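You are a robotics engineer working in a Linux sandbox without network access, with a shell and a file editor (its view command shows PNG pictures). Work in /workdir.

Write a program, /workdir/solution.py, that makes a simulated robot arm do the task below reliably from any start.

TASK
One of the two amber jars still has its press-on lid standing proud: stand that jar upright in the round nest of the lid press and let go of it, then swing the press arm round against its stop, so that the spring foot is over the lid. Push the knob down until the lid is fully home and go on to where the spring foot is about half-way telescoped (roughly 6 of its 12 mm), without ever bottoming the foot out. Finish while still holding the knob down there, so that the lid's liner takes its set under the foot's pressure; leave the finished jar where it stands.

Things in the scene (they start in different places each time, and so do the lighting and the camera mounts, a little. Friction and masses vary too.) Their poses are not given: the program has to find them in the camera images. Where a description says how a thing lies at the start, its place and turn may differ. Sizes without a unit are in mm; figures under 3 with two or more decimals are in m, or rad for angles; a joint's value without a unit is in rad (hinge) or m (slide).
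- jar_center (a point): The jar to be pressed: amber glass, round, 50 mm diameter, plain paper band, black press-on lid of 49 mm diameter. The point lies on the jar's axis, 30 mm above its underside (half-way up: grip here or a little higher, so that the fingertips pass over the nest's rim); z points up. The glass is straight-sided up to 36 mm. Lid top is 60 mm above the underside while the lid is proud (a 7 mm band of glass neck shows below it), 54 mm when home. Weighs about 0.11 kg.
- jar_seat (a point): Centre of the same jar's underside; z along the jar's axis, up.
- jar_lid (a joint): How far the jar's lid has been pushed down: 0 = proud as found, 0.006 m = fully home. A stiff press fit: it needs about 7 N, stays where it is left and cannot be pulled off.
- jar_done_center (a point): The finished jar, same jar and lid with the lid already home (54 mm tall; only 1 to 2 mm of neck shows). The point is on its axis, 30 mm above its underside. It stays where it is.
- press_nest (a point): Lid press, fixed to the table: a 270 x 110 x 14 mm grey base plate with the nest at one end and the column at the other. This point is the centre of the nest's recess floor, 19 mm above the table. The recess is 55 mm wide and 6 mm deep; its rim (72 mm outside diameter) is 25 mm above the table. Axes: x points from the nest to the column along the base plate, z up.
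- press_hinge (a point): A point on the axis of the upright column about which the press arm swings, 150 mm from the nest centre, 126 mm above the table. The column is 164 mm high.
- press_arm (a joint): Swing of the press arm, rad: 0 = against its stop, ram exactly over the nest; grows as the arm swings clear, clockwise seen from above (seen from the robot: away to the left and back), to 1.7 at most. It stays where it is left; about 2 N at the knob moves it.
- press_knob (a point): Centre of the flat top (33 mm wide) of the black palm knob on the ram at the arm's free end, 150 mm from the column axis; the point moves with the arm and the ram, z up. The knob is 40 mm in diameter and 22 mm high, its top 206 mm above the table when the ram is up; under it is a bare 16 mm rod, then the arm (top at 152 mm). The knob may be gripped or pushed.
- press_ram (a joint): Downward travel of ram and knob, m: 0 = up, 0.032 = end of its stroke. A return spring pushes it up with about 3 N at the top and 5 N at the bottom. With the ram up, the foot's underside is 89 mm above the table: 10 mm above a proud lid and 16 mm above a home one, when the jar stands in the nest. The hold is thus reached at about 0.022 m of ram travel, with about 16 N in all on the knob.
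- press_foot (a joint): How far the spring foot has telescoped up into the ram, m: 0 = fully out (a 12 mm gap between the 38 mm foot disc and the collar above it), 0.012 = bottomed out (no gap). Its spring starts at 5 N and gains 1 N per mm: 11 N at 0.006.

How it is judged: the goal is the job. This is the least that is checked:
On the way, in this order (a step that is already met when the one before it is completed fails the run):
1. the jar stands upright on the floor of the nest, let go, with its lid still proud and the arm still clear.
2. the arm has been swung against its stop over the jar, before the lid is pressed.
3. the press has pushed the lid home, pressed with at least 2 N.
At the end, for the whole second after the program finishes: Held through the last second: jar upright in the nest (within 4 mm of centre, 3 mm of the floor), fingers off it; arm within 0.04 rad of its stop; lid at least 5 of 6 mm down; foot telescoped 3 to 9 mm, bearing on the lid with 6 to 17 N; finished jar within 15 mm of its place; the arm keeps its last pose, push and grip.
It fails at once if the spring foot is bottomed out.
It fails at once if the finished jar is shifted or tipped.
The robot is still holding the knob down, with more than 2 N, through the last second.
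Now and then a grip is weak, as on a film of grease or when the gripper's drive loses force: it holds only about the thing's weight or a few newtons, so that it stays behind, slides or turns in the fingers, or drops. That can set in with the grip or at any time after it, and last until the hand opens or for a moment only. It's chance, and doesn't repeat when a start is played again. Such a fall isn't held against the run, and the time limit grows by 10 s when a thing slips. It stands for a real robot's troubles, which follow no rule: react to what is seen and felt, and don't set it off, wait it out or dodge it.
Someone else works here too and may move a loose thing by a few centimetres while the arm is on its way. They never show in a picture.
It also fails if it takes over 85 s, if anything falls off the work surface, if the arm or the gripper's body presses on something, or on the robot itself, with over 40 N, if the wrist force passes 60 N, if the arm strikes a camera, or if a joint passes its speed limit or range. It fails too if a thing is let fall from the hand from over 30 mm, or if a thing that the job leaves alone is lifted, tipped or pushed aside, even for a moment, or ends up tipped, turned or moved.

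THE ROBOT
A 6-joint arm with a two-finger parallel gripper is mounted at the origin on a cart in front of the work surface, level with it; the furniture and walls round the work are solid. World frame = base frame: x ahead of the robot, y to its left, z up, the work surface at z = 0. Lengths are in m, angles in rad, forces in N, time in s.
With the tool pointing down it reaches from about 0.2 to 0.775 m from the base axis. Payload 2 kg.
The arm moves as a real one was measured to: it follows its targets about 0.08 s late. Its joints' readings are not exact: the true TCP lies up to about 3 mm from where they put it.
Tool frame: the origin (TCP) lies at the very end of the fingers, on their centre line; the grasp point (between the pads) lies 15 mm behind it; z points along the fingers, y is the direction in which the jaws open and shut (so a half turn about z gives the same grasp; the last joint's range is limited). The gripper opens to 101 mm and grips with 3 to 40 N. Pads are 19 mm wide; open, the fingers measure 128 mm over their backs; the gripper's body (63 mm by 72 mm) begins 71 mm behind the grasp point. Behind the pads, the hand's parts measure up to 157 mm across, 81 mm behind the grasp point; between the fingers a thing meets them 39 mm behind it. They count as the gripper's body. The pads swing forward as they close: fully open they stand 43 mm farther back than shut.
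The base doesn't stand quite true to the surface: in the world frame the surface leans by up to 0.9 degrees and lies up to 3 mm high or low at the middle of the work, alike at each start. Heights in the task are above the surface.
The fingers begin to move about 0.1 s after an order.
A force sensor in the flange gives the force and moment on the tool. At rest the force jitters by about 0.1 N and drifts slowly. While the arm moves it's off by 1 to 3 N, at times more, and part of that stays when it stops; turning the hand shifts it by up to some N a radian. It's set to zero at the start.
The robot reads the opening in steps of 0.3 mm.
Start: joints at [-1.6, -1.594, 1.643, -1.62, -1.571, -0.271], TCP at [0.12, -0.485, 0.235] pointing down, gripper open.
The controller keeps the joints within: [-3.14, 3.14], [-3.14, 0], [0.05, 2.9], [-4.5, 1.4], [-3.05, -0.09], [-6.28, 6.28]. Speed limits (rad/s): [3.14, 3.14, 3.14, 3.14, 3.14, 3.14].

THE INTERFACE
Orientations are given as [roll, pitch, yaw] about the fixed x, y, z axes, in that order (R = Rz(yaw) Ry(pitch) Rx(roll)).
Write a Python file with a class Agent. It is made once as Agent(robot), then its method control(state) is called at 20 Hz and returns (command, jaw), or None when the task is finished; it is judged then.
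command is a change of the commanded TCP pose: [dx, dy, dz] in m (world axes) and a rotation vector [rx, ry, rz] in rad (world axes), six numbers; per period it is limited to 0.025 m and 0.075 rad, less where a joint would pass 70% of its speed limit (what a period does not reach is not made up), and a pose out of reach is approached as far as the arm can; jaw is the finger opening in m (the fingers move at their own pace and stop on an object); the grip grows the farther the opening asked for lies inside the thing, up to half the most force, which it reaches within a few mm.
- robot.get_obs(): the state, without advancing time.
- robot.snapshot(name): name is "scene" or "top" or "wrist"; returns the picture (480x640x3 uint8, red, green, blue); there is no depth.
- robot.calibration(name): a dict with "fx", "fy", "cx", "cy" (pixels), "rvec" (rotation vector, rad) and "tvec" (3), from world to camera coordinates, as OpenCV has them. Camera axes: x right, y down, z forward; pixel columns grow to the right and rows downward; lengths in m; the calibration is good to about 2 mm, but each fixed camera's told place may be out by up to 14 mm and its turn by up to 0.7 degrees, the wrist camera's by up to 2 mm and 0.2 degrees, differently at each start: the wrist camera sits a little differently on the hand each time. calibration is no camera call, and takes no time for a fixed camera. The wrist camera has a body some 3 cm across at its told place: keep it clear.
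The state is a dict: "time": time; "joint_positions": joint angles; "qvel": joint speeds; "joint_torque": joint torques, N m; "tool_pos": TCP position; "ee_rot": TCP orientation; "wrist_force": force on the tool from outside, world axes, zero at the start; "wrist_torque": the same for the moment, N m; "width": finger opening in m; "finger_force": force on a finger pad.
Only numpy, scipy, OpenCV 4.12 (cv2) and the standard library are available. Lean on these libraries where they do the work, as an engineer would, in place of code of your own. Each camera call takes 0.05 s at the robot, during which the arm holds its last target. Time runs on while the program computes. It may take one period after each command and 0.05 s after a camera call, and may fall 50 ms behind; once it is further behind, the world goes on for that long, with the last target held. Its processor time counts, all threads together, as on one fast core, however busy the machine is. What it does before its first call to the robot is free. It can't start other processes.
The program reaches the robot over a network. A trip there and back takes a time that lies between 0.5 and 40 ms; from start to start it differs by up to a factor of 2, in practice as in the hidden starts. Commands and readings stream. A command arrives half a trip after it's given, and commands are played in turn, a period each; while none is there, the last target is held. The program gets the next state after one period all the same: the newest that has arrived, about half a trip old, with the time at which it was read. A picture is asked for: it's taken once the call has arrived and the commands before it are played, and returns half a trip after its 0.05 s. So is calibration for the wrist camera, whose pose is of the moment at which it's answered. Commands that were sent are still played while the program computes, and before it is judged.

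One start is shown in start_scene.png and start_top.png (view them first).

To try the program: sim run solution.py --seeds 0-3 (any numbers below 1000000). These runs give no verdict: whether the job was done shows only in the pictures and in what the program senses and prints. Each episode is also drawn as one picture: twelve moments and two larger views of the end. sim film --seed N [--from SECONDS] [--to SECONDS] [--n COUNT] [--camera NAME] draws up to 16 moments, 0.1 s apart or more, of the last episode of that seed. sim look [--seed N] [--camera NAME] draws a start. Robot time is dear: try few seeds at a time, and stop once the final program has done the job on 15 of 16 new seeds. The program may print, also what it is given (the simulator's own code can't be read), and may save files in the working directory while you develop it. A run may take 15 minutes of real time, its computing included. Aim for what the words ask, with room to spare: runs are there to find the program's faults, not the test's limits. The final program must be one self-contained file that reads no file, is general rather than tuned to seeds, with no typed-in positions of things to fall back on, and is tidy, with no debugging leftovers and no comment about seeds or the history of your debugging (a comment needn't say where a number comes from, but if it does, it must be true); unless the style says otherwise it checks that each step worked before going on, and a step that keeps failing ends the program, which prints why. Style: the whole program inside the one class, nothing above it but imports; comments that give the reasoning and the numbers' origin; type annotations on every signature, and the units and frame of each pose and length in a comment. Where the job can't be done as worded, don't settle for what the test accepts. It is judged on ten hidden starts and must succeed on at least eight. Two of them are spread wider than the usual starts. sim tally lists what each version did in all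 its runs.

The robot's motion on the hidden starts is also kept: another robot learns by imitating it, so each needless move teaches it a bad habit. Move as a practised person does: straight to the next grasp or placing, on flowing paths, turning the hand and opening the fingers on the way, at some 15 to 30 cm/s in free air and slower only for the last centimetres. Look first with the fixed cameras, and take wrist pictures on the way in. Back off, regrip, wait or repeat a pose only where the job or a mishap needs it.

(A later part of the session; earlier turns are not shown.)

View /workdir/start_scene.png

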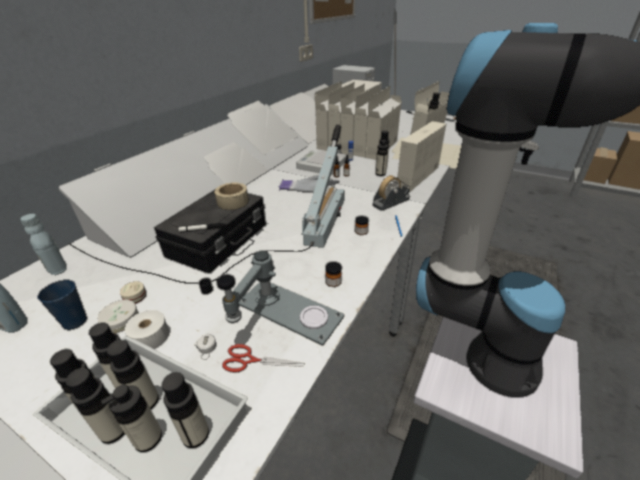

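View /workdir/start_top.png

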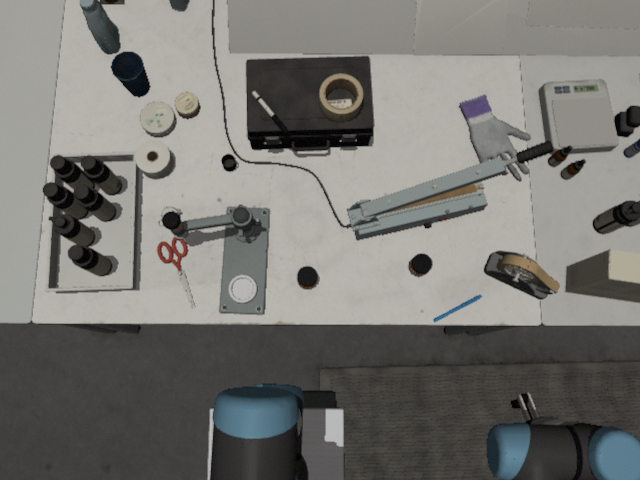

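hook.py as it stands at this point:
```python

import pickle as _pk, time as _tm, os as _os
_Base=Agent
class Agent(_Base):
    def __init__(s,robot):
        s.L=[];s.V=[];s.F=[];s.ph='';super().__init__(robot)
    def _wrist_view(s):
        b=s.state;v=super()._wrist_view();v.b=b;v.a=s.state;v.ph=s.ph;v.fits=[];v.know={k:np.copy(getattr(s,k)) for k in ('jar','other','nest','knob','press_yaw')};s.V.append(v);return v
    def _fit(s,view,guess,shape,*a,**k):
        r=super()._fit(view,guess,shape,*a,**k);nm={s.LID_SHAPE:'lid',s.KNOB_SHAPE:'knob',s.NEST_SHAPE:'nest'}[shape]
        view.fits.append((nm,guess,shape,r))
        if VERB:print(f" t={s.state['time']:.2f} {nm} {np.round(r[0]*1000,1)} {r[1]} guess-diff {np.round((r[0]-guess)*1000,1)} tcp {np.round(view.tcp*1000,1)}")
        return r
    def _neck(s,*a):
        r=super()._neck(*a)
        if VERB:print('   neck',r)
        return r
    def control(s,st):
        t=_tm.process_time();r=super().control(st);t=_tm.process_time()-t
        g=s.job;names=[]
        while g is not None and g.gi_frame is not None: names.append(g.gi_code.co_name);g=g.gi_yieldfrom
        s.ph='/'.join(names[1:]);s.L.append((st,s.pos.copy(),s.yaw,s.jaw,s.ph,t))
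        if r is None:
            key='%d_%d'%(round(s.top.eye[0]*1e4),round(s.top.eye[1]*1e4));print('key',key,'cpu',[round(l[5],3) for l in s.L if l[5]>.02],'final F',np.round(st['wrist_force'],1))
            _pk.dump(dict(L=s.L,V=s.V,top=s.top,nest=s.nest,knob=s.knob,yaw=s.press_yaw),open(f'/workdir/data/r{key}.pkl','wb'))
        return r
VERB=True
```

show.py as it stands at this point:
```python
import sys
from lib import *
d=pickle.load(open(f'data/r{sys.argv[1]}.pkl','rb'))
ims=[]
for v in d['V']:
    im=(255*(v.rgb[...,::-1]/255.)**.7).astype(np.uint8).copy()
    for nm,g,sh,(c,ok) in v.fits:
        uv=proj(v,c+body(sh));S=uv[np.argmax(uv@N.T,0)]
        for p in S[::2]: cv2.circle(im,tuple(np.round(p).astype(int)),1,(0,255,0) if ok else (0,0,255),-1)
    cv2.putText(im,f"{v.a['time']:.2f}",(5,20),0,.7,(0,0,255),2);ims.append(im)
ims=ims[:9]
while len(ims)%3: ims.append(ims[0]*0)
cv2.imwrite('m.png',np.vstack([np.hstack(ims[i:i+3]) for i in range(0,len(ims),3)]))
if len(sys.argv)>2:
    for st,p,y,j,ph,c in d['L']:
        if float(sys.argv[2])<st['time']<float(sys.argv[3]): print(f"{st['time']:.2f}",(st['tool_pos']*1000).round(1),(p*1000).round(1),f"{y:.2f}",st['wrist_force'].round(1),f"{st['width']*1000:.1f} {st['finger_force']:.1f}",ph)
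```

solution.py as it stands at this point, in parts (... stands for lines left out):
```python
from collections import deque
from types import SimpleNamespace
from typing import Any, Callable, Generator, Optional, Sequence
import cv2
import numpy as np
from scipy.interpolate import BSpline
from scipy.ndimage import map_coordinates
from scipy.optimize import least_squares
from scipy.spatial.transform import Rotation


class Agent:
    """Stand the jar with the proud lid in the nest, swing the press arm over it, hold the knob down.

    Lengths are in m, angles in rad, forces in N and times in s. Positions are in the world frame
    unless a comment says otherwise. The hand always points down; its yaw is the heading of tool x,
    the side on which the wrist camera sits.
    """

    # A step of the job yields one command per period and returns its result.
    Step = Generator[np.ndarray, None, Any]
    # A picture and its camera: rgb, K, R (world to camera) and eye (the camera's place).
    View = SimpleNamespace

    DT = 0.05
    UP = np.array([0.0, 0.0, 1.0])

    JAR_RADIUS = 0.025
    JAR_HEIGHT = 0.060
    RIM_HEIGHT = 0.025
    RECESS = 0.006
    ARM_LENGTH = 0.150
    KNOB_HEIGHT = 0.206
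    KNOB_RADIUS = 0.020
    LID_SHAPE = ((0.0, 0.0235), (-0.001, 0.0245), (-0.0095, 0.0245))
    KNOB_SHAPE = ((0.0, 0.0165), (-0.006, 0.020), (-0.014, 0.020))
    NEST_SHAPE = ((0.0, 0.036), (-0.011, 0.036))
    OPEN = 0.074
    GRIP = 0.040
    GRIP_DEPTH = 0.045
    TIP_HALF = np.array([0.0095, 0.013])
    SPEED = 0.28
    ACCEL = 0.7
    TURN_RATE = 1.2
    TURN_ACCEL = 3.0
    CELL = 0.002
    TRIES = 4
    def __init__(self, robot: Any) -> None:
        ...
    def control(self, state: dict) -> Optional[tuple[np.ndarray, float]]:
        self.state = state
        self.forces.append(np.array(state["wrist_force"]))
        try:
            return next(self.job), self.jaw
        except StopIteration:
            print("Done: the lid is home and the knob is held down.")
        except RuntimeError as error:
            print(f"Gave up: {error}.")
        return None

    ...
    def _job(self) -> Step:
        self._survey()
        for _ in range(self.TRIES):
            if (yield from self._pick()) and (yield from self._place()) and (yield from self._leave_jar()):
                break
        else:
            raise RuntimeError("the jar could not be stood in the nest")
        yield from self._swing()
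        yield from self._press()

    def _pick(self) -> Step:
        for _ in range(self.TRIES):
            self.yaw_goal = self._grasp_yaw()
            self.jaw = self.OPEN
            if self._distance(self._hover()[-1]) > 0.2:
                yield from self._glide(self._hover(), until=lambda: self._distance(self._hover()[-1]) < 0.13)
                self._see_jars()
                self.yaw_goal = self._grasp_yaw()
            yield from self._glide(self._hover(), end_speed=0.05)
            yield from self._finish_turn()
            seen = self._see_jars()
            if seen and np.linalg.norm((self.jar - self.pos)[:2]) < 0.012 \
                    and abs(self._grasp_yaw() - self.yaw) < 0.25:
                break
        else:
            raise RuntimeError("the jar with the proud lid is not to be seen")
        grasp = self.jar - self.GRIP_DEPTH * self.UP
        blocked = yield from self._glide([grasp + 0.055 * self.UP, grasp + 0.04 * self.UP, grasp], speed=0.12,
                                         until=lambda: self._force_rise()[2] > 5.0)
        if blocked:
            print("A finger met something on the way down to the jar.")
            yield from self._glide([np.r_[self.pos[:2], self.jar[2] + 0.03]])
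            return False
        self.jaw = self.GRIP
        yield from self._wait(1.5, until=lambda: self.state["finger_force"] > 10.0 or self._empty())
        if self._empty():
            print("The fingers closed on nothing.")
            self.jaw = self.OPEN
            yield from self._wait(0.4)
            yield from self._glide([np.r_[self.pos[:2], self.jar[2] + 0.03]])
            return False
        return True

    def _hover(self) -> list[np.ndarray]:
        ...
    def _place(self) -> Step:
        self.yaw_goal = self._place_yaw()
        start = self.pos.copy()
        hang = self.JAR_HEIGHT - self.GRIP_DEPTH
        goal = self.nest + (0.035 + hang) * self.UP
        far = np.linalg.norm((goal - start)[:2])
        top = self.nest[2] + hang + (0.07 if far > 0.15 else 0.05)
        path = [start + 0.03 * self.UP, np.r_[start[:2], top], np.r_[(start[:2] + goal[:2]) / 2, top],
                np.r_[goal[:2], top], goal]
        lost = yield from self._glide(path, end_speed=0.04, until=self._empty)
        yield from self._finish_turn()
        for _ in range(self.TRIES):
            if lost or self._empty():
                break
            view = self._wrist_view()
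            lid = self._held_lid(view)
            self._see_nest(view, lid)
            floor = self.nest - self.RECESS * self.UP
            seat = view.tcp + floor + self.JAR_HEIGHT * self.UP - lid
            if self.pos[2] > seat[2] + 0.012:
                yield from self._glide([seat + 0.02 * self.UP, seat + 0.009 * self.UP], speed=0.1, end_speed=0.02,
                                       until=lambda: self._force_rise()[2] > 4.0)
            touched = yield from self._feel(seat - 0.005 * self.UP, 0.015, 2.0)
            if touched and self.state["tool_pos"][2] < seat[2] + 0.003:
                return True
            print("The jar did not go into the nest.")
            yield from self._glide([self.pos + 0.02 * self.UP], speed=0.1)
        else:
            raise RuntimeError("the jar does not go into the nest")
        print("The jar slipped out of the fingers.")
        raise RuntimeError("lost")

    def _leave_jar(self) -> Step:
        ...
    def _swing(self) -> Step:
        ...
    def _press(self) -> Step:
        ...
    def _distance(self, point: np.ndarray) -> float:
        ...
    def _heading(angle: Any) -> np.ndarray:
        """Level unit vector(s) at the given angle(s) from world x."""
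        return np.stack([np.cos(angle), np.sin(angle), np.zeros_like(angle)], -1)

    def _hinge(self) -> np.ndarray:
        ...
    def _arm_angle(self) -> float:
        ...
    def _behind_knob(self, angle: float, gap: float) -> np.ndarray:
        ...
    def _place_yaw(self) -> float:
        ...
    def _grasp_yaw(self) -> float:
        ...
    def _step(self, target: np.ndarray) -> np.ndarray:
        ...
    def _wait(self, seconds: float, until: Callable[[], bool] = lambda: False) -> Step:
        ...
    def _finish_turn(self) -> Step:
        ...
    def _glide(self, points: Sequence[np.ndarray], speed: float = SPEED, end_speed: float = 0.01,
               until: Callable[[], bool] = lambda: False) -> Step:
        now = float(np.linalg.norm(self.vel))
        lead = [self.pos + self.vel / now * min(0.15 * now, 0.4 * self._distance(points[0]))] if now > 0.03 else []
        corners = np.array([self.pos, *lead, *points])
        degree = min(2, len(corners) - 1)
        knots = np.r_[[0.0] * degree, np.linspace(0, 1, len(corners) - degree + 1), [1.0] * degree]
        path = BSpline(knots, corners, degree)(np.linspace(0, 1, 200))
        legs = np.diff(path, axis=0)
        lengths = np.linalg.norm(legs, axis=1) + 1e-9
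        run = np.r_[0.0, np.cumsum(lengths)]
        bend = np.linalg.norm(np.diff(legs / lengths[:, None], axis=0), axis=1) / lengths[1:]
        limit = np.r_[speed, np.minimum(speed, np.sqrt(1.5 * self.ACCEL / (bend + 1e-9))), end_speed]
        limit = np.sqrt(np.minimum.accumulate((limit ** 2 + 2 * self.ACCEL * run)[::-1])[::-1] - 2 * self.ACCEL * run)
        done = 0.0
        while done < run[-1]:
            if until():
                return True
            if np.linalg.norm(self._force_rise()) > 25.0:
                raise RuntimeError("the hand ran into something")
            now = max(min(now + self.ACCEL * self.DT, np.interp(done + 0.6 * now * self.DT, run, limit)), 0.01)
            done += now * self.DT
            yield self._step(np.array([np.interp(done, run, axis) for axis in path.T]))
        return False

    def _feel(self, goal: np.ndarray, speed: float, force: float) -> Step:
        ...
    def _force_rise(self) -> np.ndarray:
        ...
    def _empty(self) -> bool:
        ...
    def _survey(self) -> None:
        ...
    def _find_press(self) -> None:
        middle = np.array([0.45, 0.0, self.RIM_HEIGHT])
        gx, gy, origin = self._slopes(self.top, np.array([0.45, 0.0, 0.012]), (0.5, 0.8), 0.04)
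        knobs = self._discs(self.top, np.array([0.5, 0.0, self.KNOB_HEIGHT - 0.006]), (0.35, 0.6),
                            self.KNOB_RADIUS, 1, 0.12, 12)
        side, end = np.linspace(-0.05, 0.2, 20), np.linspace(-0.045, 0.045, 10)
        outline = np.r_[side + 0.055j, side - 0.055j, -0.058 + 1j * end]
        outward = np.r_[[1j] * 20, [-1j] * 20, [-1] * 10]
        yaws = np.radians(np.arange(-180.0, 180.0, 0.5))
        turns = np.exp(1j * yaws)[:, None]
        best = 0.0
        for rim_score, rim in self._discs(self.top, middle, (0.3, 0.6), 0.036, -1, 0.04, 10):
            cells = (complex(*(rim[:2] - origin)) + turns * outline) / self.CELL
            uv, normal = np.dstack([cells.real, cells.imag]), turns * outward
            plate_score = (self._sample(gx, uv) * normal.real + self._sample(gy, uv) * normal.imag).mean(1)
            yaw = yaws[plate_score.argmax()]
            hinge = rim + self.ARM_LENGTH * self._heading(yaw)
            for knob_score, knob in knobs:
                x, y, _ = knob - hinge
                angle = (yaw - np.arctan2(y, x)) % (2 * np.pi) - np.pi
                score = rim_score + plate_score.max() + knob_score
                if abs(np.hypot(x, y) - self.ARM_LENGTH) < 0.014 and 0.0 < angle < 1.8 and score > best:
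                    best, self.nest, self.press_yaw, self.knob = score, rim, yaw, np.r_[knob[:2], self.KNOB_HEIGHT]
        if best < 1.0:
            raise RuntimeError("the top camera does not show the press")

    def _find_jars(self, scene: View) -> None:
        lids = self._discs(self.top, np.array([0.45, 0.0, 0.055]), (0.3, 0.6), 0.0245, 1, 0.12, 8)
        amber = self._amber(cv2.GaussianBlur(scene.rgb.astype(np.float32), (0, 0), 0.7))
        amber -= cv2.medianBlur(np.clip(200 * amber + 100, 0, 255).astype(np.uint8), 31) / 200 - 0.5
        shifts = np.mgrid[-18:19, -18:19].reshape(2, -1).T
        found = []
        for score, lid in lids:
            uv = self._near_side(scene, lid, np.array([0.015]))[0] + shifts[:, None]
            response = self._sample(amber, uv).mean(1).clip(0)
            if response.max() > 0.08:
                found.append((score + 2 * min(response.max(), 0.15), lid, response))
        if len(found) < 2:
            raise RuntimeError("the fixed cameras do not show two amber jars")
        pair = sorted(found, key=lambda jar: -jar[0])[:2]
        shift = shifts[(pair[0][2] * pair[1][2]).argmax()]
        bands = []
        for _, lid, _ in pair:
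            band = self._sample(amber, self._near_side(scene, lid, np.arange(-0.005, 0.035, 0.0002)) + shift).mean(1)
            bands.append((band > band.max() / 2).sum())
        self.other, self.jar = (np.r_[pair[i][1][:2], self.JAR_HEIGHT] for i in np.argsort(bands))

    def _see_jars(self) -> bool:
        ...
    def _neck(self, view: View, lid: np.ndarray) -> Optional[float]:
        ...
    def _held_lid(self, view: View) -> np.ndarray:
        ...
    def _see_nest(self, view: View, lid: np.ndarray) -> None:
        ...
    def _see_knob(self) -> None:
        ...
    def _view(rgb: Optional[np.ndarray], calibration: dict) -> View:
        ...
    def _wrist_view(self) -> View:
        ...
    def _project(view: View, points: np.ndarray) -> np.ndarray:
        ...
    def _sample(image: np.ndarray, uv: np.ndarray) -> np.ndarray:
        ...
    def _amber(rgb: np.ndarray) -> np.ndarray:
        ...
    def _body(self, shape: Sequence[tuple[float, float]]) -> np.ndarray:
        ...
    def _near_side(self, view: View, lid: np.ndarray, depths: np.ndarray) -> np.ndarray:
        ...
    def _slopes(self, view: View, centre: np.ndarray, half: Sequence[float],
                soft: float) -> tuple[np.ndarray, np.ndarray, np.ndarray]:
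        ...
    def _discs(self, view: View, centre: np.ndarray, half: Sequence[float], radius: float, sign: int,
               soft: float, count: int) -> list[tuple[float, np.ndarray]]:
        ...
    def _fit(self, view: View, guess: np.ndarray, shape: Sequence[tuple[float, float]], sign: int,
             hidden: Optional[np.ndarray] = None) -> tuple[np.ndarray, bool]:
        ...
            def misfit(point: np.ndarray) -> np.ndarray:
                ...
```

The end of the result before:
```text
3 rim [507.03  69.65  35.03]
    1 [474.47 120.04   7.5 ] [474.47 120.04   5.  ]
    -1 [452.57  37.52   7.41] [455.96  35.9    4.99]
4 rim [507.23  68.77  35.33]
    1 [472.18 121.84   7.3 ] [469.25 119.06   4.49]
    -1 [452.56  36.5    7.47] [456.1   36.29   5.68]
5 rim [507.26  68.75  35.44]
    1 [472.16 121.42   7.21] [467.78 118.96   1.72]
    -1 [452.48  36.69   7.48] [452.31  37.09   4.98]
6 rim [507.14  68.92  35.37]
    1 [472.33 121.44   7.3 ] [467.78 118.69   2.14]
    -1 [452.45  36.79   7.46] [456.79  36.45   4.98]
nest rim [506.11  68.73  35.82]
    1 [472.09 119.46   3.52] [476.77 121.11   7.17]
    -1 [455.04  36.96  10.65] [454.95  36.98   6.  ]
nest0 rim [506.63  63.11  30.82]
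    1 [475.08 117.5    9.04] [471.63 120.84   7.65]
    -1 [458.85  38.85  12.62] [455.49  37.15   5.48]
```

```bash
cd /workdir; cat > solution.py <<'E'
from collections import deque
from types import SimpleNamespace
from typing import Any, Callable, Generator, Optional, Sequence

import cv2
import numpy as np
from scipy.interpolate import BSpline
from scipy.ndimage import map_coordinates
from scipy.optimize import least_squares
from scipy.spatial.transform import Rotation


class Agent:
    """Stand the jar with the proud lid in the nest, swing the press arm over it, hold the knob down.

    Lengths are in m, angles in rad, forces in N and times in s. Positions are in the world frame
    unless a comment says otherwise. The hand always points down; its yaw is the heading of tool x,
    the side on which the wrist camera sits. The jaws open at right angles to that.

    The fixed cameras (good to 1 or 2 cm) say where to go; a wrist picture taken on the way in gives
    each thing to about 1 mm; touch confirms the nest's floor, the arm's stop and the lid.
    """

    # A step of the job: yields one command per period, and returns its result.
    Step = Generator[np.ndarray, None, Any]
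    # A picture and its camera: rgb, K, R (world to camera axes) and eye (the camera's place).
    View = SimpleNamespace

    DT = 0.05
    UP = np.array([0.0, 0.0, 1.0])

    # Sizes from the task description.
    JAR_RADIUS = 0.025
    JAR_HEIGHT = 0.060
    RIM_HEIGHT = 0.025
    RECESS = 0.006
    ARM_LENGTH = 0.150
    KNOB_HEIGHT = 0.206
    KNOB_RADIUS = 0.020

    # Outlines for the wrist camera, measured in its pictures. A model is a list of round parts, each
    # (polarity, circles): polarity is 1 for dark on bright and -1 for bright on dark, a circle is
    # (x, y, z, radius) in the thing's own frame, whose origin is the centre of its top.
    LID = ((1, ((0, 0, 0, 0.0235), (0, 0, -0.001, 0.0245), (0, 0, -0.0095, 0.0245))),)
    KNOB = ((1, ((0, 0, 0, 0.0165), (0, 0, -0.006, 0.020), (0, 0, -0.014, 0.020))),)
    RIM = ((-1, ((0, 0, -0.001, 0.035),)),)
    WASHERS = ((-1, ((-0.046, 0.043, -0.0095, 0.0074),)), (-1, ((-0.046, -0.043, -0.0095, 0.0074),)))
    # The wrist camera sees about 19 mm of amber between a proud lid and the paper band, 13.5 mm
    # under a lid that is home.
    PROUD_NECK = 0.016

    OPEN = 0.074  # 12 mm clear on each side of the jar
    GRIP = 0.040  # 10 mm inside the glass, for the full 20 N
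    # TCP below the lid's top. The pads stand about 8 mm back at this opening, so they hold the top of
    # the straight glass, their tips clear the nest's rim and the lid clears the palm.
    GRIP_DEPTH = 0.047
    TIP_HALF = np.array([0.0095, 0.013])  # half size of the shut fingertips along tool x and y

    SPEED = 0.28  # m/s in free air
    ACCEL = 0.7  # m/s^2
    TURN_RATE = 1.15  # rad/s; with the base's turn added, the last joint stays under 70 % of its limit
    TURN_ACCEL = 3.0  # rad/s^2
    CELL = 0.002  # grid of the plan views in which things are searched for
    TRIES = 5

    def __init__(self, robot: Any) -> None:
        self.robot = robot
        self.state = robot.get_obs()
        # The commanded TCP position, its velocity, the hand's yaw and the finger opening.
        self.pos = np.array(self.state["tool_pos"])
        self.vel = np.zeros(3)
        self.yaw = self.yaw_goal = float(self.state["ee_rot"][2])
        self.yaw_rate = 0.0
        self.jaw = float(self.state["width"])
        self.forces = deque([np.array(self.state["wrist_force"])] * 8, maxlen=8)
        # The wrist camera in the tool frame, taken once at rest so that later pictures need one call only.
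        camera = self._view(None, robot.calibration("wrist"))
        hand = Rotation.from_euler("xyz", self.state["ee_rot"]).as_matrix()
        self.mount = SimpleNamespace(K=camera.K, R=camera.R @ hand, eye=hand.T @ (camera.eye - self.pos))
        self.job = self._job()

    def control(self, state: dict) -> Optional[tuple[np.ndarray, float]]:
        self.state = state
        self.forces.append(np.array(state["wrist_force"]))
        try:
            return next(self.job), self.jaw
        except StopIteration:
            print("Done: the lid is home and the knob is held down.")
        except RuntimeError as error:
            print(f"Gave up: {error}.")
        return None

    # ------------------------------------------------------------------ the job

    def _job(self) -> Step:
        self._survey()
        for _ in range(self.TRIES):
            if (yield from self._pick()) and (yield from self._carry()) and (yield from self._seat()):
                break
        else:
            raise RuntimeError("the jar could not be stood in the nest")
        yield from self._swing()
        yield from self._press()

    def _pick(self) -> Step:
        """Grip the jar with the proud lid. True if it is in the fingers."""
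        yield from self._approach()
        grasp = self.jar - self.GRIP_DEPTH * self.UP
        # The open fingertips stand 18 mm back, so the hand is over the axis before they pass the lid.
        path = [self.jar + 0.012 * self.UP, self.jar - 0.01 * self.UP, grasp]
        if (yield from self._glide(path, speed=0.12, until=lambda: self._force_rise()[2] > 5.0)):
            print("A finger met something on the way down to the jar.")
            self.vel = np.zeros(3)
            return False
        self.jaw = self.GRIP
        yield from self._wait(0.7, until=lambda: self.state["finger_force"] > 10.0 or self._empty())
        if self._empty():
            print("The fingers closed on nothing.")
        return not self._empty()

    def _approach(self) -> Step:
        """Fly to the jar and see it from close by, as late as possible since someone may move it."""
        height = 0.04  # of the TCP over the lid
        other_neck = 0.0
        for _ in range(self.TRIES + 1):
            self.jaw = self.OPEN
            yield from self._wait(0.6, until=lambda: self.state["width"] > 0.06)
            self.yaw_goal = self._grasp_yaw()
            # From 20 mm short of the jar the camera sees it between the fingers, aslant enough to show its neck.
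            look = self.jar + 0.02 * self._heading(self.yaw_goal) + height * self.UP
            way = look - self.pos
            far = np.linalg.norm(way[:2])
            rise = [np.r_[self.pos[:2], look[2]]] * 2 if self.pos[2] < self.jar[2] + 0.02 else []
            slope = look + (-0.2 * way * (1, 1, 0) + min(0.15 * far, 0.05) * self.UP)
            turn_time = abs(self.yaw_goal - self.yaw) / self.TURN_RATE
            speed = np.clip(far / max(turn_time, 0.01), 0.15, self.SPEED)  # arrive as the turn ends
            yield from self._glide([*rise, slope, look], speed, end_speed=0.07)
            yield from self._finish_turn()
            view = self._wrist_view()
            if not self._see_jars(view, 0.08 + height):
                print("The jar is not where it was: looking from higher up.")
                height = 0.15
                continue
            aside = np.linalg.norm((self.jar - view.tcp + 0.02 * self._heading(self.yaw))[:2])
            if height > 0.04 or aside > 0.025 or self._finger_gap(np.array([self.yaw]))[0] < 0.005:
                height = 0.04
                continue
            neck = self._neck(view, self.jar)
            if neck > self.PROUD_NECK or neck > other_neck > 0.0:
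                return
            print("This jar is the finished one: going to the other.")
            self.jar, self.other, other_neck = self.other, self.jar, neck
        raise RuntimeError("no standing jar with a proud lid is to be seen")

    def _carry(self) -> Step:
        """Take the jar to 35 mm over the nest's rim. True if it is still in the fingers."""
        start = self.pos.copy()
        on_rim = self.nest + (self.JAR_HEIGHT - self.GRIP_DEPTH) * self.UP  # TCP with the jar at rim height
        # A long way may lead over the finished jar: pass 40 mm above it, in case this one slides down.
        top = on_rim[2] + (0.07 if np.linalg.norm((on_rim - start)[:2]) > 0.15 else 0.05)
        path = [start + 0.03 * self.UP, np.r_[start[:2], top], np.r_[(start + on_rim)[:2] / 2, top],
                np.r_[on_rim[:2], top], on_rim + 0.035 * self.UP]
        self.yaw_goal = self._place_yaw()
        yield from self._glide(path, end_speed=0.04, until=self._empty)
        if not self._empty():
            yield from self._finish_turn()
        return (yield from self._still_held())

    def _seat(self) -> Step:
        """Lower the jar into the recess and let go. True if it is then seen to stand there."""
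        for _ in range(self.TRIES):
            # Lid and nest are measured in one picture, so the errors of the arm and the camera mount cancel.
            view = self._wrist_view()
            lid = self._held_lid(view)
            self._see_nest(view, lid)
            seated_lid = self.nest + (self.JAR_HEIGHT - self.RECESS) * self.UP
            seat = view.tcp + seated_lid - lid
            # The jar is over the recess before it reaches the rim, and slow for the last 3 mm: the arm is stiff.
            path = [np.r_[seat[:2], max(self.pos[2] - 0.02, seat[2] + 0.014)], seat + 0.012 * self.UP,
                    seat + 0.003 * self.UP]
            touched = yield from self._glide(path, speed=0.1, until=lambda: self._force_rise()[2] > 4.0)
            if not touched:
                touched = yield from self._feel(seat - 0.004 * self.UP, 2.5)
            yield from self._relax()
            if not (yield from self._still_held()):
                return False
            if self.pos[2] < seat[2] + 0.003:
                break
            print("The jar met something above the nest's floor.")
            yield from self._glide([self.pos + 0.025 * self.UP], speed=0.1)
        else:
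            raise RuntimeError("the jar does not go into the nest")
        self.jaw = self.OPEN
        yield from self._wait(1.0, until=lambda: self.state["width"] > 0.062)
        self.jar, seen = self._fit(self._wrist_view(), seated_lid, self.LID)[::2]
        error = self.jar - seated_lid
        if seen and np.linalg.norm(error[:2]) < 0.004 and abs(error[2]) < 0.004:
            return True
        print("The jar does not stand on the nest's floor.")
        return False

    def _still_held(self) -> Step:
        """True if the jar is in the fingers. If not, stop and expect it under the hand."""
        if not self._empty():
            return True
        print("The jar slipped out of the fingers.")
        self.jar = np.r_[self.state["tool_pos"][:2], self.JAR_HEIGHT]
        yield from self._glide([self.pos + 0.1 * self.vel + 0.002 * self.UP])
        return False

    def _swing(self) -> Step:
        """Shut the fingers, put them behind the knob and sweep it round until the stop is felt.

        The hand keeps its yaw: the round knob slides over the fingertips, which cannot bind the arm as a
        grip would, and the force sensor's offset stays as it is.
        """
        start = self.pos.copy()
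        over = self._behind_knob(self._arm_angle(), 0.012) + 0.04 * self.UP
        crest = over[2] + 0.015
        path = [start + 0.05 * self.UP, np.r_[start[:2], crest], np.r_[over[:2], crest], over]
        for command in self._glide(path, end_speed=0.06):
            if self.pos[2] > start[2] + 0.06:  # the fingertips are above the lid
                self.jaw = 0.0
            yield command
        self._see_knob(self._wrist_view())
        angle = self._arm_angle()
        behind = self._behind_knob(angle, 0.012)
        yield from self._glide([behind + 0.012 * self.UP, behind, self._behind_knob(angle, 0.002)], speed=0.12,
                               end_speed=0.05)
        arc = [self._behind_knob(a, 0.0) for a in np.linspace(angle, 0.025, 20)[1:]]
        touched = yield from self._glide(arc, speed=0.18, until=lambda: np.linalg.norm(self._force_rise()) > 10.0)
        if not touched:
            touched = yield from self._feel(self._behind_knob(-0.06, 0.0), 4.0)
        yield from self._relax()
        if not touched or self._distance(self._behind_knob(0.0, 0.0)) > 0.007:
            raise RuntimeError("the press arm did not meet its stop over the nest")

    def _press(self) -> Step:
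        """Step onto the knob and push it down until the foot is half-way telescoped."""
        top = np.r_[self.nest[:2], self.knob[2]]
        clear = self._behind_knob(0.0, 0.005)
        above = top + 0.012 * self.UP
        yield from self._glide([clear, np.r_[clear[:2], above[2]], above, top + 0.005 * self.UP], speed=0.12,
                               end_speed=0.02)
        rest = float(np.median(self.forces, axis=0)[2])

        def push() -> float:
            return self.forces[-1][2] - rest

        # The return spring alone takes under 4 N; the force steps to over 8 N as the foot meets the lid.
        if not (yield from self._glide([top - 0.02 * self.UP], 0.02, 0.02, until=lambda: push() > 6.0)):
            raise RuntimeError("the foot did not meet the lid")
        # 6 mm more take the lid home and another 6 mm telescope the foot, which would bottom out at 21 N.
        hold = np.r_[top[:2], self.state["tool_pos"][2] + 0.0005 - 0.012]
        yield from self._glide([hold], speed=0.02, until=lambda: push() > 17.0)
        yield from self._wait(0.4)
        if not 12.0 < push() < 19.0:
            raise RuntimeError(f"the knob pushes back with {push():.1f} N instead of about 15.5 N")

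    # ------------------------------------------------------------------ geometry

    def _distance(self, point: np.ndarray) -> float:
        return float(np.linalg.norm(point - self.pos))

    @staticmethod
    def _heading(angle: Any) -> np.ndarray:
        """Level unit vector(s) at the given angle(s) from world x."""
        return np.stack([np.cos(angle), np.sin(angle), np.zeros_like(angle)], -1)

    def _hinge(self) -> np.ndarray:
        """The column's axis at the height of the knob's top."""
        return np.r_[(self.nest + self.ARM_LENGTH * self._heading(self.press_yaw))[:2], self.knob[2]]

    def _arm_angle(self) -> float:
        x, y, _ = self.knob - self._hinge()
        return float((self.press_yaw - np.arctan2(y, x)) % (2 * np.pi) - np.pi)

    def _behind_knob(self, angle: float, gap: float) -> np.ndarray:
        """TCP position on the knob's circle, the shut fingertips `gap` behind it with the arm at `angle`.

        The tips reach 17 mm down the knob's 22 mm side.
        """
        spoke = self.press_yaw + np.pi - angle
        turn = spoke + np.pi / 2 - self.yaw
        back = self.KNOB_RADIUS + gap + self.TIP_HALF @ np.abs([np.cos(turn), np.sin(turn)])
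        return self._hinge() + self.ARM_LENGTH * self._heading(spoke - back / self.ARM_LENGTH) - 0.017 * self.UP

    def _place_yaw(self) -> float:
        """The camera over the plate's free end, where it sees the washers; the fingers across the plate."""
        return self.press_yaw - np.pi

    def _finger_prints(self, yaws: np.ndarray) -> np.ndarray:
        """Points (point, yaw, xyz) that cover the open fingers round the jar, and 5 mm more."""
        along, across = np.meshgrid(np.r_[-0.055:-0.036:0.006, 0.037:0.056:0.006], np.r_[-0.015:0.016:0.005])
        return (self.jar - 0.03 * self.UP + along.reshape(-1, 1, 1) * self._heading(yaws + np.pi / 2)
                + across.reshape(-1, 1, 1) * self._heading(yaws))

    def _finger_gap(self, yaws: np.ndarray) -> np.ndarray:
        """Room between the fingers' prints and the finished jar for each yaw."""
        return np.linalg.norm((self._finger_prints(yaws) - self.other)[..., :2], axis=-1).min(0) - self.JAR_RADIUS

    def _grasp_yaw(self) -> float:
        """Keep the fingers off the finished jar first, off other clutter next, and turn no more than needed."""
        yaws = self._place_yaw() + np.radians(np.arange(-60.0, 121.0, 5.0))
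        uv = self._project(self.top, self._finger_prints(yaws) - self.top_error)
        cost = (300 * np.clip(0.016 - self._finger_gap(yaws), 0, None) + 3 * self._sample(self.clutter, uv).mean(0)
                + 0.3 * np.abs(yaws - self._place_yaw()) + 0.25 * np.abs(yaws - self.yaw))
        return float(yaws[cost.argmin()])

    # ------------------------------------------------------------------ motion and touch

    def _step(self, target: np.ndarray) -> np.ndarray:
        """One period's command: on to `target`, turning smoothly towards the yaw that is wanted."""
        left = self.yaw_goal - self.yaw
        rate = np.sign(left) * min(self.TURN_RATE, np.sqrt(self.TURN_ACCEL * abs(left)), abs(left) / self.DT)
        change = self.TURN_ACCEL * self.DT
        self.yaw_rate += float(np.clip(rate - self.yaw_rate, -change, change))
        self.yaw += self.yaw_rate * self.DT
        move = target - self.pos
        self.pos, self.vel = np.array(target), move / self.DT
        return np.r_[move, 0.0, 0.0, self.yaw_rate * self.DT]

    def _wait(self, seconds: float, until: Callable[[], bool] = lambda: False) -> Step:
        for _ in range(round(seconds / self.DT)):
            if until():
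                return
            yield self._step(self.pos)

    def _finish_turn(self) -> Step:
        yield from self._wait(4.0, until=lambda: abs(self.yaw_goal - self.yaw) < 0.03)

    def _glide(self, points: Sequence[np.ndarray], speed: float = SPEED, end_speed: float = 0.01,
               until: Callable[[], bool] = lambda: False) -> Step:
        """Move the TCP to the last point, rounding the others as corners. True if `until` cut it short.

        The path is a quadratic B-spline that sets out along the present velocity, so moves flow into
        one another. The speed is limited by the path's bends and by the braking distance.
        """
        now = float(np.linalg.norm(self.vel))
        lead = [self.pos + self.vel / now * min(0.15 * now, 0.4 * self._distance(points[0]))] if now > 0.03 else []
        corners = np.array([self.pos, *lead, *points])
        degree = min(2, len(corners) - 1)
        knots = np.r_[[0.0] * degree, np.linspace(0, 1, len(corners) - degree + 1), [1.0] * degree]
        path = BSpline(knots, corners, degree)(np.linspace(0, 1, 200))
        legs = np.diff(path, axis=0)
        lengths = np.linalg.norm(legs, axis=1) + 1e-9
        run = np.r_[0.0, np.cumsum(lengths)]
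        bend = np.linalg.norm(np.diff(legs / lengths[:, None], axis=0), axis=1) / lengths[1:]
        limit = np.r_[speed, np.minimum(speed, np.sqrt(1.5 * self.ACCEL / (bend + 1e-9))), end_speed]
        braking = 2 * self.ACCEL * run
        limit = np.sqrt(np.minimum.accumulate((limit ** 2 + braking)[::-1])[::-1] - braking)
        done = 0.0
        while done < run[-1]:
            if until():
                return True
            if np.linalg.norm(self._force_rise()) > 35.0:
                raise RuntimeError("the hand ran into something")
            now = max(min(now + self.ACCEL * self.DT, np.interp(done + 0.6 * now * self.DT, run, limit)), 0.01)
            done += now * self.DT
            yield self._step(np.array([np.interp(done, run, axis) for axis in path.T]))
        return False

    def _feel(self, goal: np.ndarray, force: float) -> Step:
        """Creep towards `goal` at 1 cm/s. True if something pushed back with `force` before that."""
        way = (goal - self.pos) / self._distance(goal)
        rest = np.median(self.forces, axis=0)
        return (yield from self._glide([goal], 0.01, until=lambda: (rest - self.forces[-1]) @ way > force))

    def _relax(self) -> Step:
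        """The target runs ahead of the arm: after a touch, take it back to where the arm is."""
        yield self._step(np.array(self.state["tool_pos"]))
        self.vel = np.zeros(3)

    def _force_rise(self) -> np.ndarray:
        """Change of the wrist force over the last 0.3 s, which is free of the sensor's wandering offset."""
        return self.forces[-1] - np.mean(list(self.forces)[:4], axis=0)

    def _empty(self) -> bool:
        return self.state["width"] < 0.045

    # ------------------------------------------------------------------ finding things

    def _survey(self) -> None:
        """Find everything roughly with the fixed cameras.

        Sets nest (centre of the rim's top), press_yaw (nest to column), knob (centre of its top), jar and
        other (centres of the lids' tops) and clutter (what is not bare table in the top picture).
        """
        self.top, scene = (self._view(self.robot.snapshot(n), self.robot.calibration(n)) for n in ("top", "scene"))
        self.top_error = np.zeros(3)  # wrist camera minus top camera, once known
        self._find_press()
        self._find_jars(scene)
        grey = cv2.cvtColor(self.top.rgb, cv2.COLOR_RGB2GRAY)
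        table = np.median(self._sample(grey, self._project(self.top, self.jar + self._circles([(0, 0, 0, 0.07)]))))
        clutter = (grey < 0.85 * table).astype(np.uint8)
        # The plate is lower than the fingertips, and the jars are dealt with by their positions.
        plate = self.nest + np.array([[-0.065, -0.06], [-0.065, 0.06], [0.1, 0.06], [0.1, -0.06]]) @ self._heading(
            self.press_yaw + np.array([0, np.pi / 2]))
        jar = self._circles([(0, 0, 0, 0.035), (0, 0, -self.JAR_HEIGHT, 0.035)])
        for points in (plate, self.jar + jar, self.other + jar):
            cv2.fillConvexPoly(clutter, cv2.convexHull(self._project(self.top, points).astype(np.int32)), 0)
        self.clutter = clutter

    def _find_press(self) -> None:
        """Take the bright rim, dark plate and black knob that together fit the press best.

        The search covers the arm's reach in front of the robot. Plate outlines are complex numbers x + iy
        in the nest's frame.
        """
        gx, gy, origin = self._slopes(self.top, np.array([0.45, 0.0, 0.012]), (0.5, 0.8), 0.04)
        rims = self._discs(self.top, np.array([0.45, 0.0, self.RIM_HEIGHT]), (0.3, 0.6), 0.036, -1, 10)
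        knobs = self._discs(self.top, np.array([0.5, 0.0, self.KNOB_HEIGHT - 0.006]), (0.35, 0.6),
                            self.KNOB_RADIUS, 1, 12)
        side, end = np.linspace(-0.05, 0.2, 20), np.linspace(-0.045, 0.045, 10)
        outline = np.r_[side + 0.055j, side - 0.055j, -0.058 + 1j * end]
        outward = np.r_[[1j] * 20, [-1j] * 20, [-1] * 10]
        yaws = np.radians(np.arange(-180.0, 180.0, 0.5))
        turns = np.exp(1j * yaws)[:, None]
        best = 0.0
        for rim_score, rim in rims:
            cells = (complex(*(rim[:2] - origin)) + turns * outline) / self.CELL
            uv, normal = np.dstack([cells.real, cells.imag]), turns * outward
            plate_score = (self._sample(gx, uv) * normal.real + self._sample(gy, uv) * normal.imag).mean(1)
            yaw = yaws[plate_score.argmax()]
            for knob_score, knob in knobs:
                x, y, _ = knob - rim - self.ARM_LENGTH * self._heading(yaw)
                angle = (yaw - np.arctan2(y, x)) % (2 * np.pi) - np.pi
                score = rim_score + plate_score.max() + knob_score
                if abs(np.hypot(x, y) - self.ARM_LENGTH) < 0.014 and 0.0 < angle < 1.8 and score > best:
                    best, self.nest, self.press_yaw, self.knob = score, rim, yaw, np.r_[knob[:2], self.KNOB_HEIGHT]
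        if best < 1.0:
            raise RuntimeError("the top camera does not show the press")

    def _find_jars(self, scene: View) -> None:
        """Jars are black discs from above that show amber from the side; the taller amber band is the proud one."""
        amber = self._amber(cv2.GaussianBlur(scene.rgb.astype(np.float32), (0, 0), 0.7))
        amber -= cv2.medianBlur(np.clip(200 * amber + 100, 0, 255).astype(np.uint8), 31) / 200 - 0.5  # light's tint
        shifts = np.mgrid[-18:19, -18:19].reshape(2, -1).T  # px by which the two cameras may disagree
        found = []
        for score, lid in self._discs(self.top, np.array([0.45, 0.0, 0.055]), (0.3, 0.6), 0.0245, 1, 8):
            uv = self._near_side(scene, lid, np.array([0.015]))[0] + shifts[:, None]
            response = self._sample(amber, uv).mean(1).clip(0)
            if response.max() > 0.08:
                found.append((score + 2 * min(response.max(), 0.15), lid, response))
        if len(found) < 2:
            raise RuntimeError("the fixed cameras do not show two amber jars")
        pair = sorted(found, key=lambda jar: -jar[0])[:2]
        shift = shifts[(pair[0][2] * pair[1][2]).argmax()]
        bands = []
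        for _, lid, _ in pair:
            band = self._sample(amber, self._near_side(scene, lid, np.arange(-0.005, 0.035, 0.0002)) + shift).mean(1)
            bands.append((band > band.max() / 2).sum())
        self.other, self.jar = (np.r_[pair[i][1][:2], self.JAR_HEIGHT] for i in np.argsort(bands))

    def _see_jars(self, view: View, span: float) -> bool:
        """Update both jars from lids within `span` of where the wanted one should be. True if it is seen."""
        lids = []
        for score, guess in self._discs(view, self.jar - 0.004 * self.UP, (span, span), 0.0245, 1, 3):
            if score > 0.3:
                lid, _, seen = self._fit(view, guess + 0.004 * self.UP, self.LID)
                if seen and self._neck(view, lid) > 0.0:
                    lids.append(lid)
        lids.sort(key=lambda lid: np.linalg.norm(lid - self.jar) - np.linalg.norm(lid - self.other))
        if len(lids) == 1 and np.linalg.norm(lids[0] - self.other) < 0.025:
            self.other = lids.pop()
        if not lids:
            return False
        error = (lids[0] - self.jar) * (1, 1, 0)
        if not self.top_error.any() and np.linalg.norm(error) < 0.02:  # more than that: the jar has been moved
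            self.top_error, self.other = error, self.other + error
        self.jar = lids[0]
        if np.linalg.norm(lids[-1] - self.jar) > self.JAR_RADIUS:
            self.other = lids[-1]
        return True

    def _neck(self, view: View, lid: np.ndarray) -> float:
        """Height of the amber band under a lid; 0 if there is none."""
        uv = self._near_side(view, lid, np.arange(0.0, 0.045, 0.0002)).astype(np.float32)
        amber = self._amber(cv2.remap(view.rgb, uv[..., 0], uv[..., 1], cv2.INTER_LINEAR).mean(1))
        return float((amber > amber.max() / 2).sum() * 0.0002) if amber.max() > 0.12 else 0.0

    def _held_lid(self, view: View) -> np.ndarray:
        """Where the lid of the jar in the hand is; it may have slid down between the pads."""
        for slide in np.arange(0.0, 0.031, 0.006):
            lid, _, seen = self._fit(view, view.tcp + (self.GRIP_DEPTH - slide) * self.UP, self.LID)
            if seen:
                return lid
        return view.tcp + self.GRIP_DEPTH * self.UP

    def _see_nest(self, view: View, lid: np.ndarray) -> None:
        """Refine the nest. The held jar hides part of its rim; the two washers beside it give the distance."""
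        jar = self._project(view, lid + self._circles([(0, 0, 0, 0.03), (0, 0, -self.JAR_HEIGHT, 0.027)]))
        for _, guess in self._discs(view, self.nest, (0.03, 0.03), 0.035, -1, 3):
            rim, _, _ = self._fit(view, guess, self.RIM, hidden=jar, height_spread=0.001)
            nest, yaw, seen = self._fit(view, rim, self.RIM + self.WASHERS, self.press_yaw, jar)
            if seen:
                self.knob = self.knob + nest - self.nest
                self.nest, self.press_yaw = nest, yaw
                return
        raise RuntimeError("the wrist camera does not show the nest")

    def _see_knob(self, view: View) -> None:
        """Refine the knob, and with it the column, which stands an arm's length from both knob and nest."""
        for _, guess in self._discs(view, self.knob - 0.008 * self.UP, (0.05, 0.05), self.KNOB_RADIUS, 1, 2):
            knob, _, seen = self._fit(view, guess + 0.008 * self.UP, self.KNOB)
            if seen:
                x, y, _ = knob - self.nest
                self.knob = knob
                self.press_yaw = np.arctan2(y, x) - np.arccos(np.hypot(x, y) / (2 * self.ARM_LENGTH))
                return
        raise RuntimeError("the wrist camera does not show the knob")

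    # ------------------------------------------------------------------ pictures

    @staticmethod
    def _view(rgb: Optional[np.ndarray], calibration: dict) -> View:
        c = calibration
        rotation = Rotation.from_rotvec(c["rvec"]).as_matrix()
        matrix = np.array([[c["fx"], 0.0, c["cx"]], [0.0, c["fy"], c["cy"]], [0.0, 0.0, 1.0]])
        return SimpleNamespace(rgb=rgb, K=matrix, R=rotation, eye=-rotation.T @ np.ravel(c["tvec"]))

    def _wrist_view(self) -> View:
        """A wrist picture taken in passing, with tcp, the TCP's position at that moment.

        The picture is a little over the call's 0.05 s older than the reading that follows it, so the hand's
        pose is interpolated between the readings before and after.
        """
        before = self.state
        rgb = self.robot.snapshot("wrist")
        after = self.state = self.robot.get_obs()
        share = np.clip(1.0 - 0.055 / max(after["time"] - before["time"], 1e-6), 0.0, 1.0)
        tcp = (1.0 - share) * np.array(before["tool_pos"]) + share * np.array(after["tool_pos"])
        hand = Rotation.from_euler("xyz", [before["ee_rot"], after["ee_rot"]]).mean([1.0 - share, share]).as_matrix()
        return SimpleNamespace(rgb=rgb, K=self.mount.K, R=self.mount.R @ hand.T, eye=tcp + hand @ self.mount.eye,
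                               tcp=tcp)

    @staticmethod
    def _project(view: View, points: np.ndarray) -> np.ndarray:
        """World points (..., 3) to pixels (..., 2)."""
        rays = (points - view.eye) @ (view.K @ view.R).T
        return rays[..., :2] / rays[..., 2:]

    @staticmethod
    def _sample(image: np.ndarray, uv: np.ndarray) -> np.ndarray:
        return map_coordinates(image, [uv[..., 1], uv[..., 0]], output=float, order=1, mode="nearest")

    @staticmethod
    def _amber(rgb: np.ndarray) -> np.ndarray:
        """Strength of an orange hue, 0 for grey and for pure red; a ratio, so that shadows hardly change it."""
        red, green, blue = np.moveaxis(rgb, -1, 0)
        return (red - blue) / (red + blue + 20) * (green - blue > 0.2 * (red - blue))

    def _circles(self, circles: Sequence[Sequence[float]]) -> np.ndarray:
        """Points on level circles, each given as (x, y, z, radius)."""
        ring = self._heading(np.linspace(0, 2 * np.pi, 48, endpoint=False))
        return np.vstack([radius * ring + centre for *centre, radius in circles])

    def _near_side(self, view: View, lid: np.ndarray, depths: np.ndarray) -> np.ndarray:
        """Pixels (depth, point, 2) on the jar's wall that faces the camera, at `depths` below the lid's top."""
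        x, y, _ = view.eye - lid
        wall = lid + self.JAR_RADIUS * self._heading(np.arctan2(y, x) + np.linspace(-0.5, 0.5, 9))
        return self._project(view, wall - depths[:, None, None] * self.UP)

    def _slopes(self, view: View, centre: np.ndarray, half: Sequence[float],
                soft: float) -> tuple[np.ndarray, np.ndarray, np.ndarray]:
        """Brightness gradient (x, y) in a plan view of the level plane through `centre`, and the plan's corner.

        It is the gradient of the logarithm and saturates above `soft`, so an edge counts the same in light
        and shade, and a shadow's hard edge does not outvote a fainter outline.
        """
        cells = np.round(np.array(half) / self.CELL).astype(int)
        origin = centre[:2] - cells * self.CELL
        warp = view.K @ view.R @ np.c_[[self.CELL, 0, 0], [0, self.CELL, 0], np.r_[origin, centre[2]] - view.eye]
        plan = cv2.warpPerspective(cv2.cvtColor(view.rgb, cv2.COLOR_RGB2GRAY), warp, tuple(2 * cells + 1),
                                   flags=cv2.INTER_LINEAR | cv2.WARP_INVERSE_MAP, borderMode=cv2.BORDER_REPLICATE)
        gy, gx = np.gradient(cv2.GaussianBlur(np.log(plan.astype(np.float32) + 20), (0, 0), 0.8))
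        size = np.hypot(gx, gy) + soft
        return gx / size, gy / size, origin

    def _discs(self, view: View, centre: np.ndarray, half: Sequence[float], radius: float, polarity: int,
               count: int) -> list[tuple[float, np.ndarray]]:
        """The best level discs within `half` (x, y) of `centre`, as (score up to 1, position)."""
        soft = 0.12 if polarity > 0 else 0.04  # black things stand out more than the nest does from its plate
        gx, gy, origin = self._slopes(view, centre, np.array(half) + radius, soft)
        n = int(radius / self.CELL) + 3
        y, x = np.mgrid[-n:n + 1, -n:n + 1].astype(np.float32)
        distance = np.hypot(x, y) + 1e-6
        ring = np.exp(-0.5 * ((distance - radius / self.CELL) / 0.6) ** 2)
        ring = polarity * ring / ring.sum() / distance
        score = sum(cv2.filter2D(g, -1, ring * axis, borderType=cv2.BORDER_CONSTANT) for g, axis in ((gx, x), (gy, y)))
        rows, cols = np.nonzero((score == cv2.dilate(score, np.ones((15, 15)))) & (score > 0.1))
        return [(float(score[rows[i], cols[i]]), np.r_[origin + self.CELL * np.array([cols[i], rows[i]]), centre[2]])
                for i in np.argsort(-score[rows, cols])[:count]]

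    def _fit(self, view: View, guess: np.ndarray, model: tuple, yaw: float = 0.0,
             hidden: Optional[np.ndarray] = None, height_spread: float = 0.02) -> tuple[np.ndarray, float, bool]:
        """Fit a model's outline to the picture's edges: its position, its yaw, and whether it is really there.

        Each part is convex, so its outline is how far it reaches (in px) in each of 48 picture directions.
        Edges inside the convex hull of the pixels `hidden` are left out.
        """
        normals = self._circles([(0, 0, 0, 1.0)])[:, :2]
        parts = np.array([self._circles(circles) for _, circles in model])
        polarity = np.array([sign for sign, _ in model])[:, None, None]

        def pixels(pose: np.ndarray) -> np.ndarray:
            return self._project(view, pose[:3] + Rotation.from_rotvec(pose[3] * self.UP).apply(
                parts.reshape(-1, 3)).reshape(parts.shape))

        def misfit(pose: np.ndarray) -> np.ndarray:
            outline = (pixels(pose) @ normals.T).max(1)
            return np.r_[(outline - edges)[use], (pose[2] - guess[2]) / height_spread, (pose[3] - yaw) / 0.1]

        pose = np.r_[guess, yaw]
        for reach in (7.0, 3.5):  # px searched on each side of the outline
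            uv = pixels(pose)
            outline = np.take_along_axis(uv, (uv @ normals.T).argmax(1)[..., None], 1)
            offsets = np.arange(-reach, reach + 0.1, 0.5)
            profiles = self._sample(view.rgb[..., 0], outline[:, :, None] + offsets[:, None] * normals[:, None])
            slope = polarity * np.gradient(profiles, axis=2)
            peak = slope.argmax(2).clip(2, len(offsets) - 3)
            weights = np.take_along_axis(slope, peak[..., None] + np.arange(-2, 3), 2).clip(1e-6)
            edges = (outline * normals).sum(2) + offsets[peak] + 0.5 * weights @ np.arange(-2, 3) / weights.sum(2)
            use = weights.sum(2) > 6.0  # grey levels
            if hidden is not None:
                use &= (outline @ normals.T > (hidden @ normals.T).max(0)).any(2)
            result = least_squares(misfit, pose, loss="cauchy", f_scale=0.5, x_scale=[1e-3, 1e-3, 1e-3, 0.02],
                                   max_nfev=10)
            pose = result.x
        return pose[:3], float(pose[3]), bool((np.abs(result.fun[:-2]) < 1.0).sum() > 0.35 * use.size)
E
cat > hook.py <<'E'

import pickle as _pk, time as _tm, os as _os
_Base=Agent
class Agent(_Base):
    def __init__(s,robot):
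        s.L=[];s.V=[];s.F=[];s.ph='';super().__init__(robot)
    def _wrist_view(s):
        b=s.state;v=super()._wrist_view();v.b=b;v.a=s.state;v.ph=s.ph;v.fits=[];v.know={k:np.copy(getattr(s,k)) for k in ('jar','other','nest','knob','press_yaw')};s.V.append(v);return v
    def _fit(s,view,guess,model,*a,**k):
        r=super()._fit(view,guess,model,*a,**k);nm={s.LID:'lid',s.KNOB:'knob',s.RIM:'rim'}.get(model,'nest')
        view.fits.append((nm,guess,model,r))
        if VERB and nm!='rim':print(f" t={s.state['time']:.2f} {nm} {np.round(r[0]*1000,1)} {r[1]:.3f} {r[2]} d {np.round((r[0]-guess)*1000,1)} tcp {np.round(view.tcp*1000,1)}", f'neck {s._neck(view,r[0])*1000:.1f}' if nm=='lid' else '')
        return r
    def _relax(s):
        print(f" t={s.state['time']:.2f} touch",np.round(s.state['tool_pos']*1000,1), 'stop err',np.round((s.state['tool_pos']-s._behind_knob(0.,0.))*1000,1) if s.jaw==0 else '')
        return (yield from super()._relax())
    def control(s,st):
        t=_tm.process_time();r=super().control(st);t=_tm.process_time()-t
        g=s.job;names=[]
        while g is not None and g.gi_frame is not None: names.append(g.gi_code.co_name);g=g.gi_yieldfrom
        s.ph='/'.join(names[1:]);s.L.append((st,s.pos.copy(),s.yaw,s.jaw,s.ph,t))
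        if r is None:
            key='%d_%d'%(round(s.top.eye[0]*1e4),round(s.top.eye[1]*1e4));print('key',key,'cpu',[round(l[5],3) for l in s.L if l[5]>.02],'final F',np.round(st['wrist_force'],1),'depth',round((s.knob[2]-st['tool_pos'][2])*1000,1))
            _pk.dump(dict(L=s.L,V=s.V,top=s.top,nest=s.nest,knob=s.knob,yaw=s.press_yaw),open(f'/workdir/data/r{key}.pkl','wb'))
        return r
VERB=True
E
python3 - <<'E'
s=open('show.py').read()
s=s.replace("""    for nm,g,sh,(c,ok) in v.fits:
        uv=proj(v,c+body(sh));S""","""    for nm,g,md,(c,yw,ok) in v.fits:
      for sg,cs in md:
        B=np.vstack([np.c_[r*N+[x,y],np.full(len(N),z)] for x,y,z,r in cs]);uv=proj(v,c+R.from_rotvec([0,0,yw]).apply(B));S""")
open('show.py','w').write(s)
E
cat solution.py hook.py > dev.py; sim run dev.py --seeds 0
```

```text
seed 0: ran (12.06 s, 0.11 s of it while the program computed)
  peaks (forces smoothed over 0.04 s; joint_speed as a share of its limit): {'wrist_N': 17.24, 'joint_speed': 0.57}
  printed:
     t=2.72 lid [516.3 -85.7  59.6] 0.044 True d [ 0.3  0.3 -0.4] tcp [500.4 -83.7 101.2] neck 18.4
     t=2.72 lid [578.1 -22.1  60.3] -0.005 False d [-1.9 -6.1  0.3] tcp [500.4 -83.7 101.2] neck 0.0
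     t=2.72 lid [ 551.  -164.3   48.6] -0.015 False d [  5.   -2.3 -11.4] tcp [500.4 -83.7 101.2] neck 0.0
     t=5.53 lid [515.1  70.7 124.3] -0.007 True d [-0.5  0.7  1.9] tcp [515.7  70.   75.4] neck 17.6
     t=5.53 nest [506.3  68.9  22.8] -0.196 True d [-0.3  0.1 -5.3] tcp [515.7  70.   75.4] 
     t=6.17 touch [507.1  68.2  31.8] stop err 
    The jar met something above the nest's floor.
     t=6.74 lid [506.8  69.  104.8] 0.016 True d [-0.5  0.9  1.7] tcp [507.2  68.2  56.1] neck 17.6
     t=6.74 nest [506.4  69.   22.2] -0.197 True d [ 0.2  0.1 -6.1] tcp [507.2  68.2  56.1] 
     t=7.19 touch [506.9  68.1  31.7] stop err 
    The jar met something above the nest's floor.
     t=7.76 lid [506.6  69.  104.7] -0.001 True d [-0.3  0.8  1.6] tcp [507.   68.1  56. ] neck 17.6
     t=7.76 nest [506.4  69.1  22.2] -0.196 True d [ 0.1  0.1 -6. ] tcp [507.   68.1  56. ] 
     t=8.21 touch [506.7  68.2  31.8] stop err 
    The jar met something above the nest's floor.
     t=8.78 lid [506.4  69.1 104.7] -0.002 True d [-0.4  0.8  1.7] tcp [506.8  68.2  56. ] neck 17.6
     t=8.78 nest [506.4  69.1  22.2] -0.197 True d [ 0.1  0.1 -5.8] tcp [506.8  68.2  56. ] 
     t=9.22 touch [506.8  68.2  31.8] stop err 
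    The jar met something above the nest's floor.
     t=9.79 lid [506.5  69.1 104.7] -0.001 True d [-0.4  0.8  1.6] tcp [506.9  68.2  56. ] neck 17.4
     t=9.79 nest [506.4  69.1  22.2] -0.197 True d [ 0.1  0.1 -5.9] tcp [506.9  68.2  56. ] 
     t=10.24 touch [506.7  68.2  31.8] stop err 
    The jar met something above the nest's floor.
    Gave up: the jar does not go into the nest.
    key 2566_-563 cpu [0.124, 0.035, 0.029, 0.029, 0.026, 0.026, 0.027] final F [ 3.6 -9.5 -1.1] depth 147.3
seed 0 drawn, picture: /workdir/pics/film_23_0.png
1 run
```

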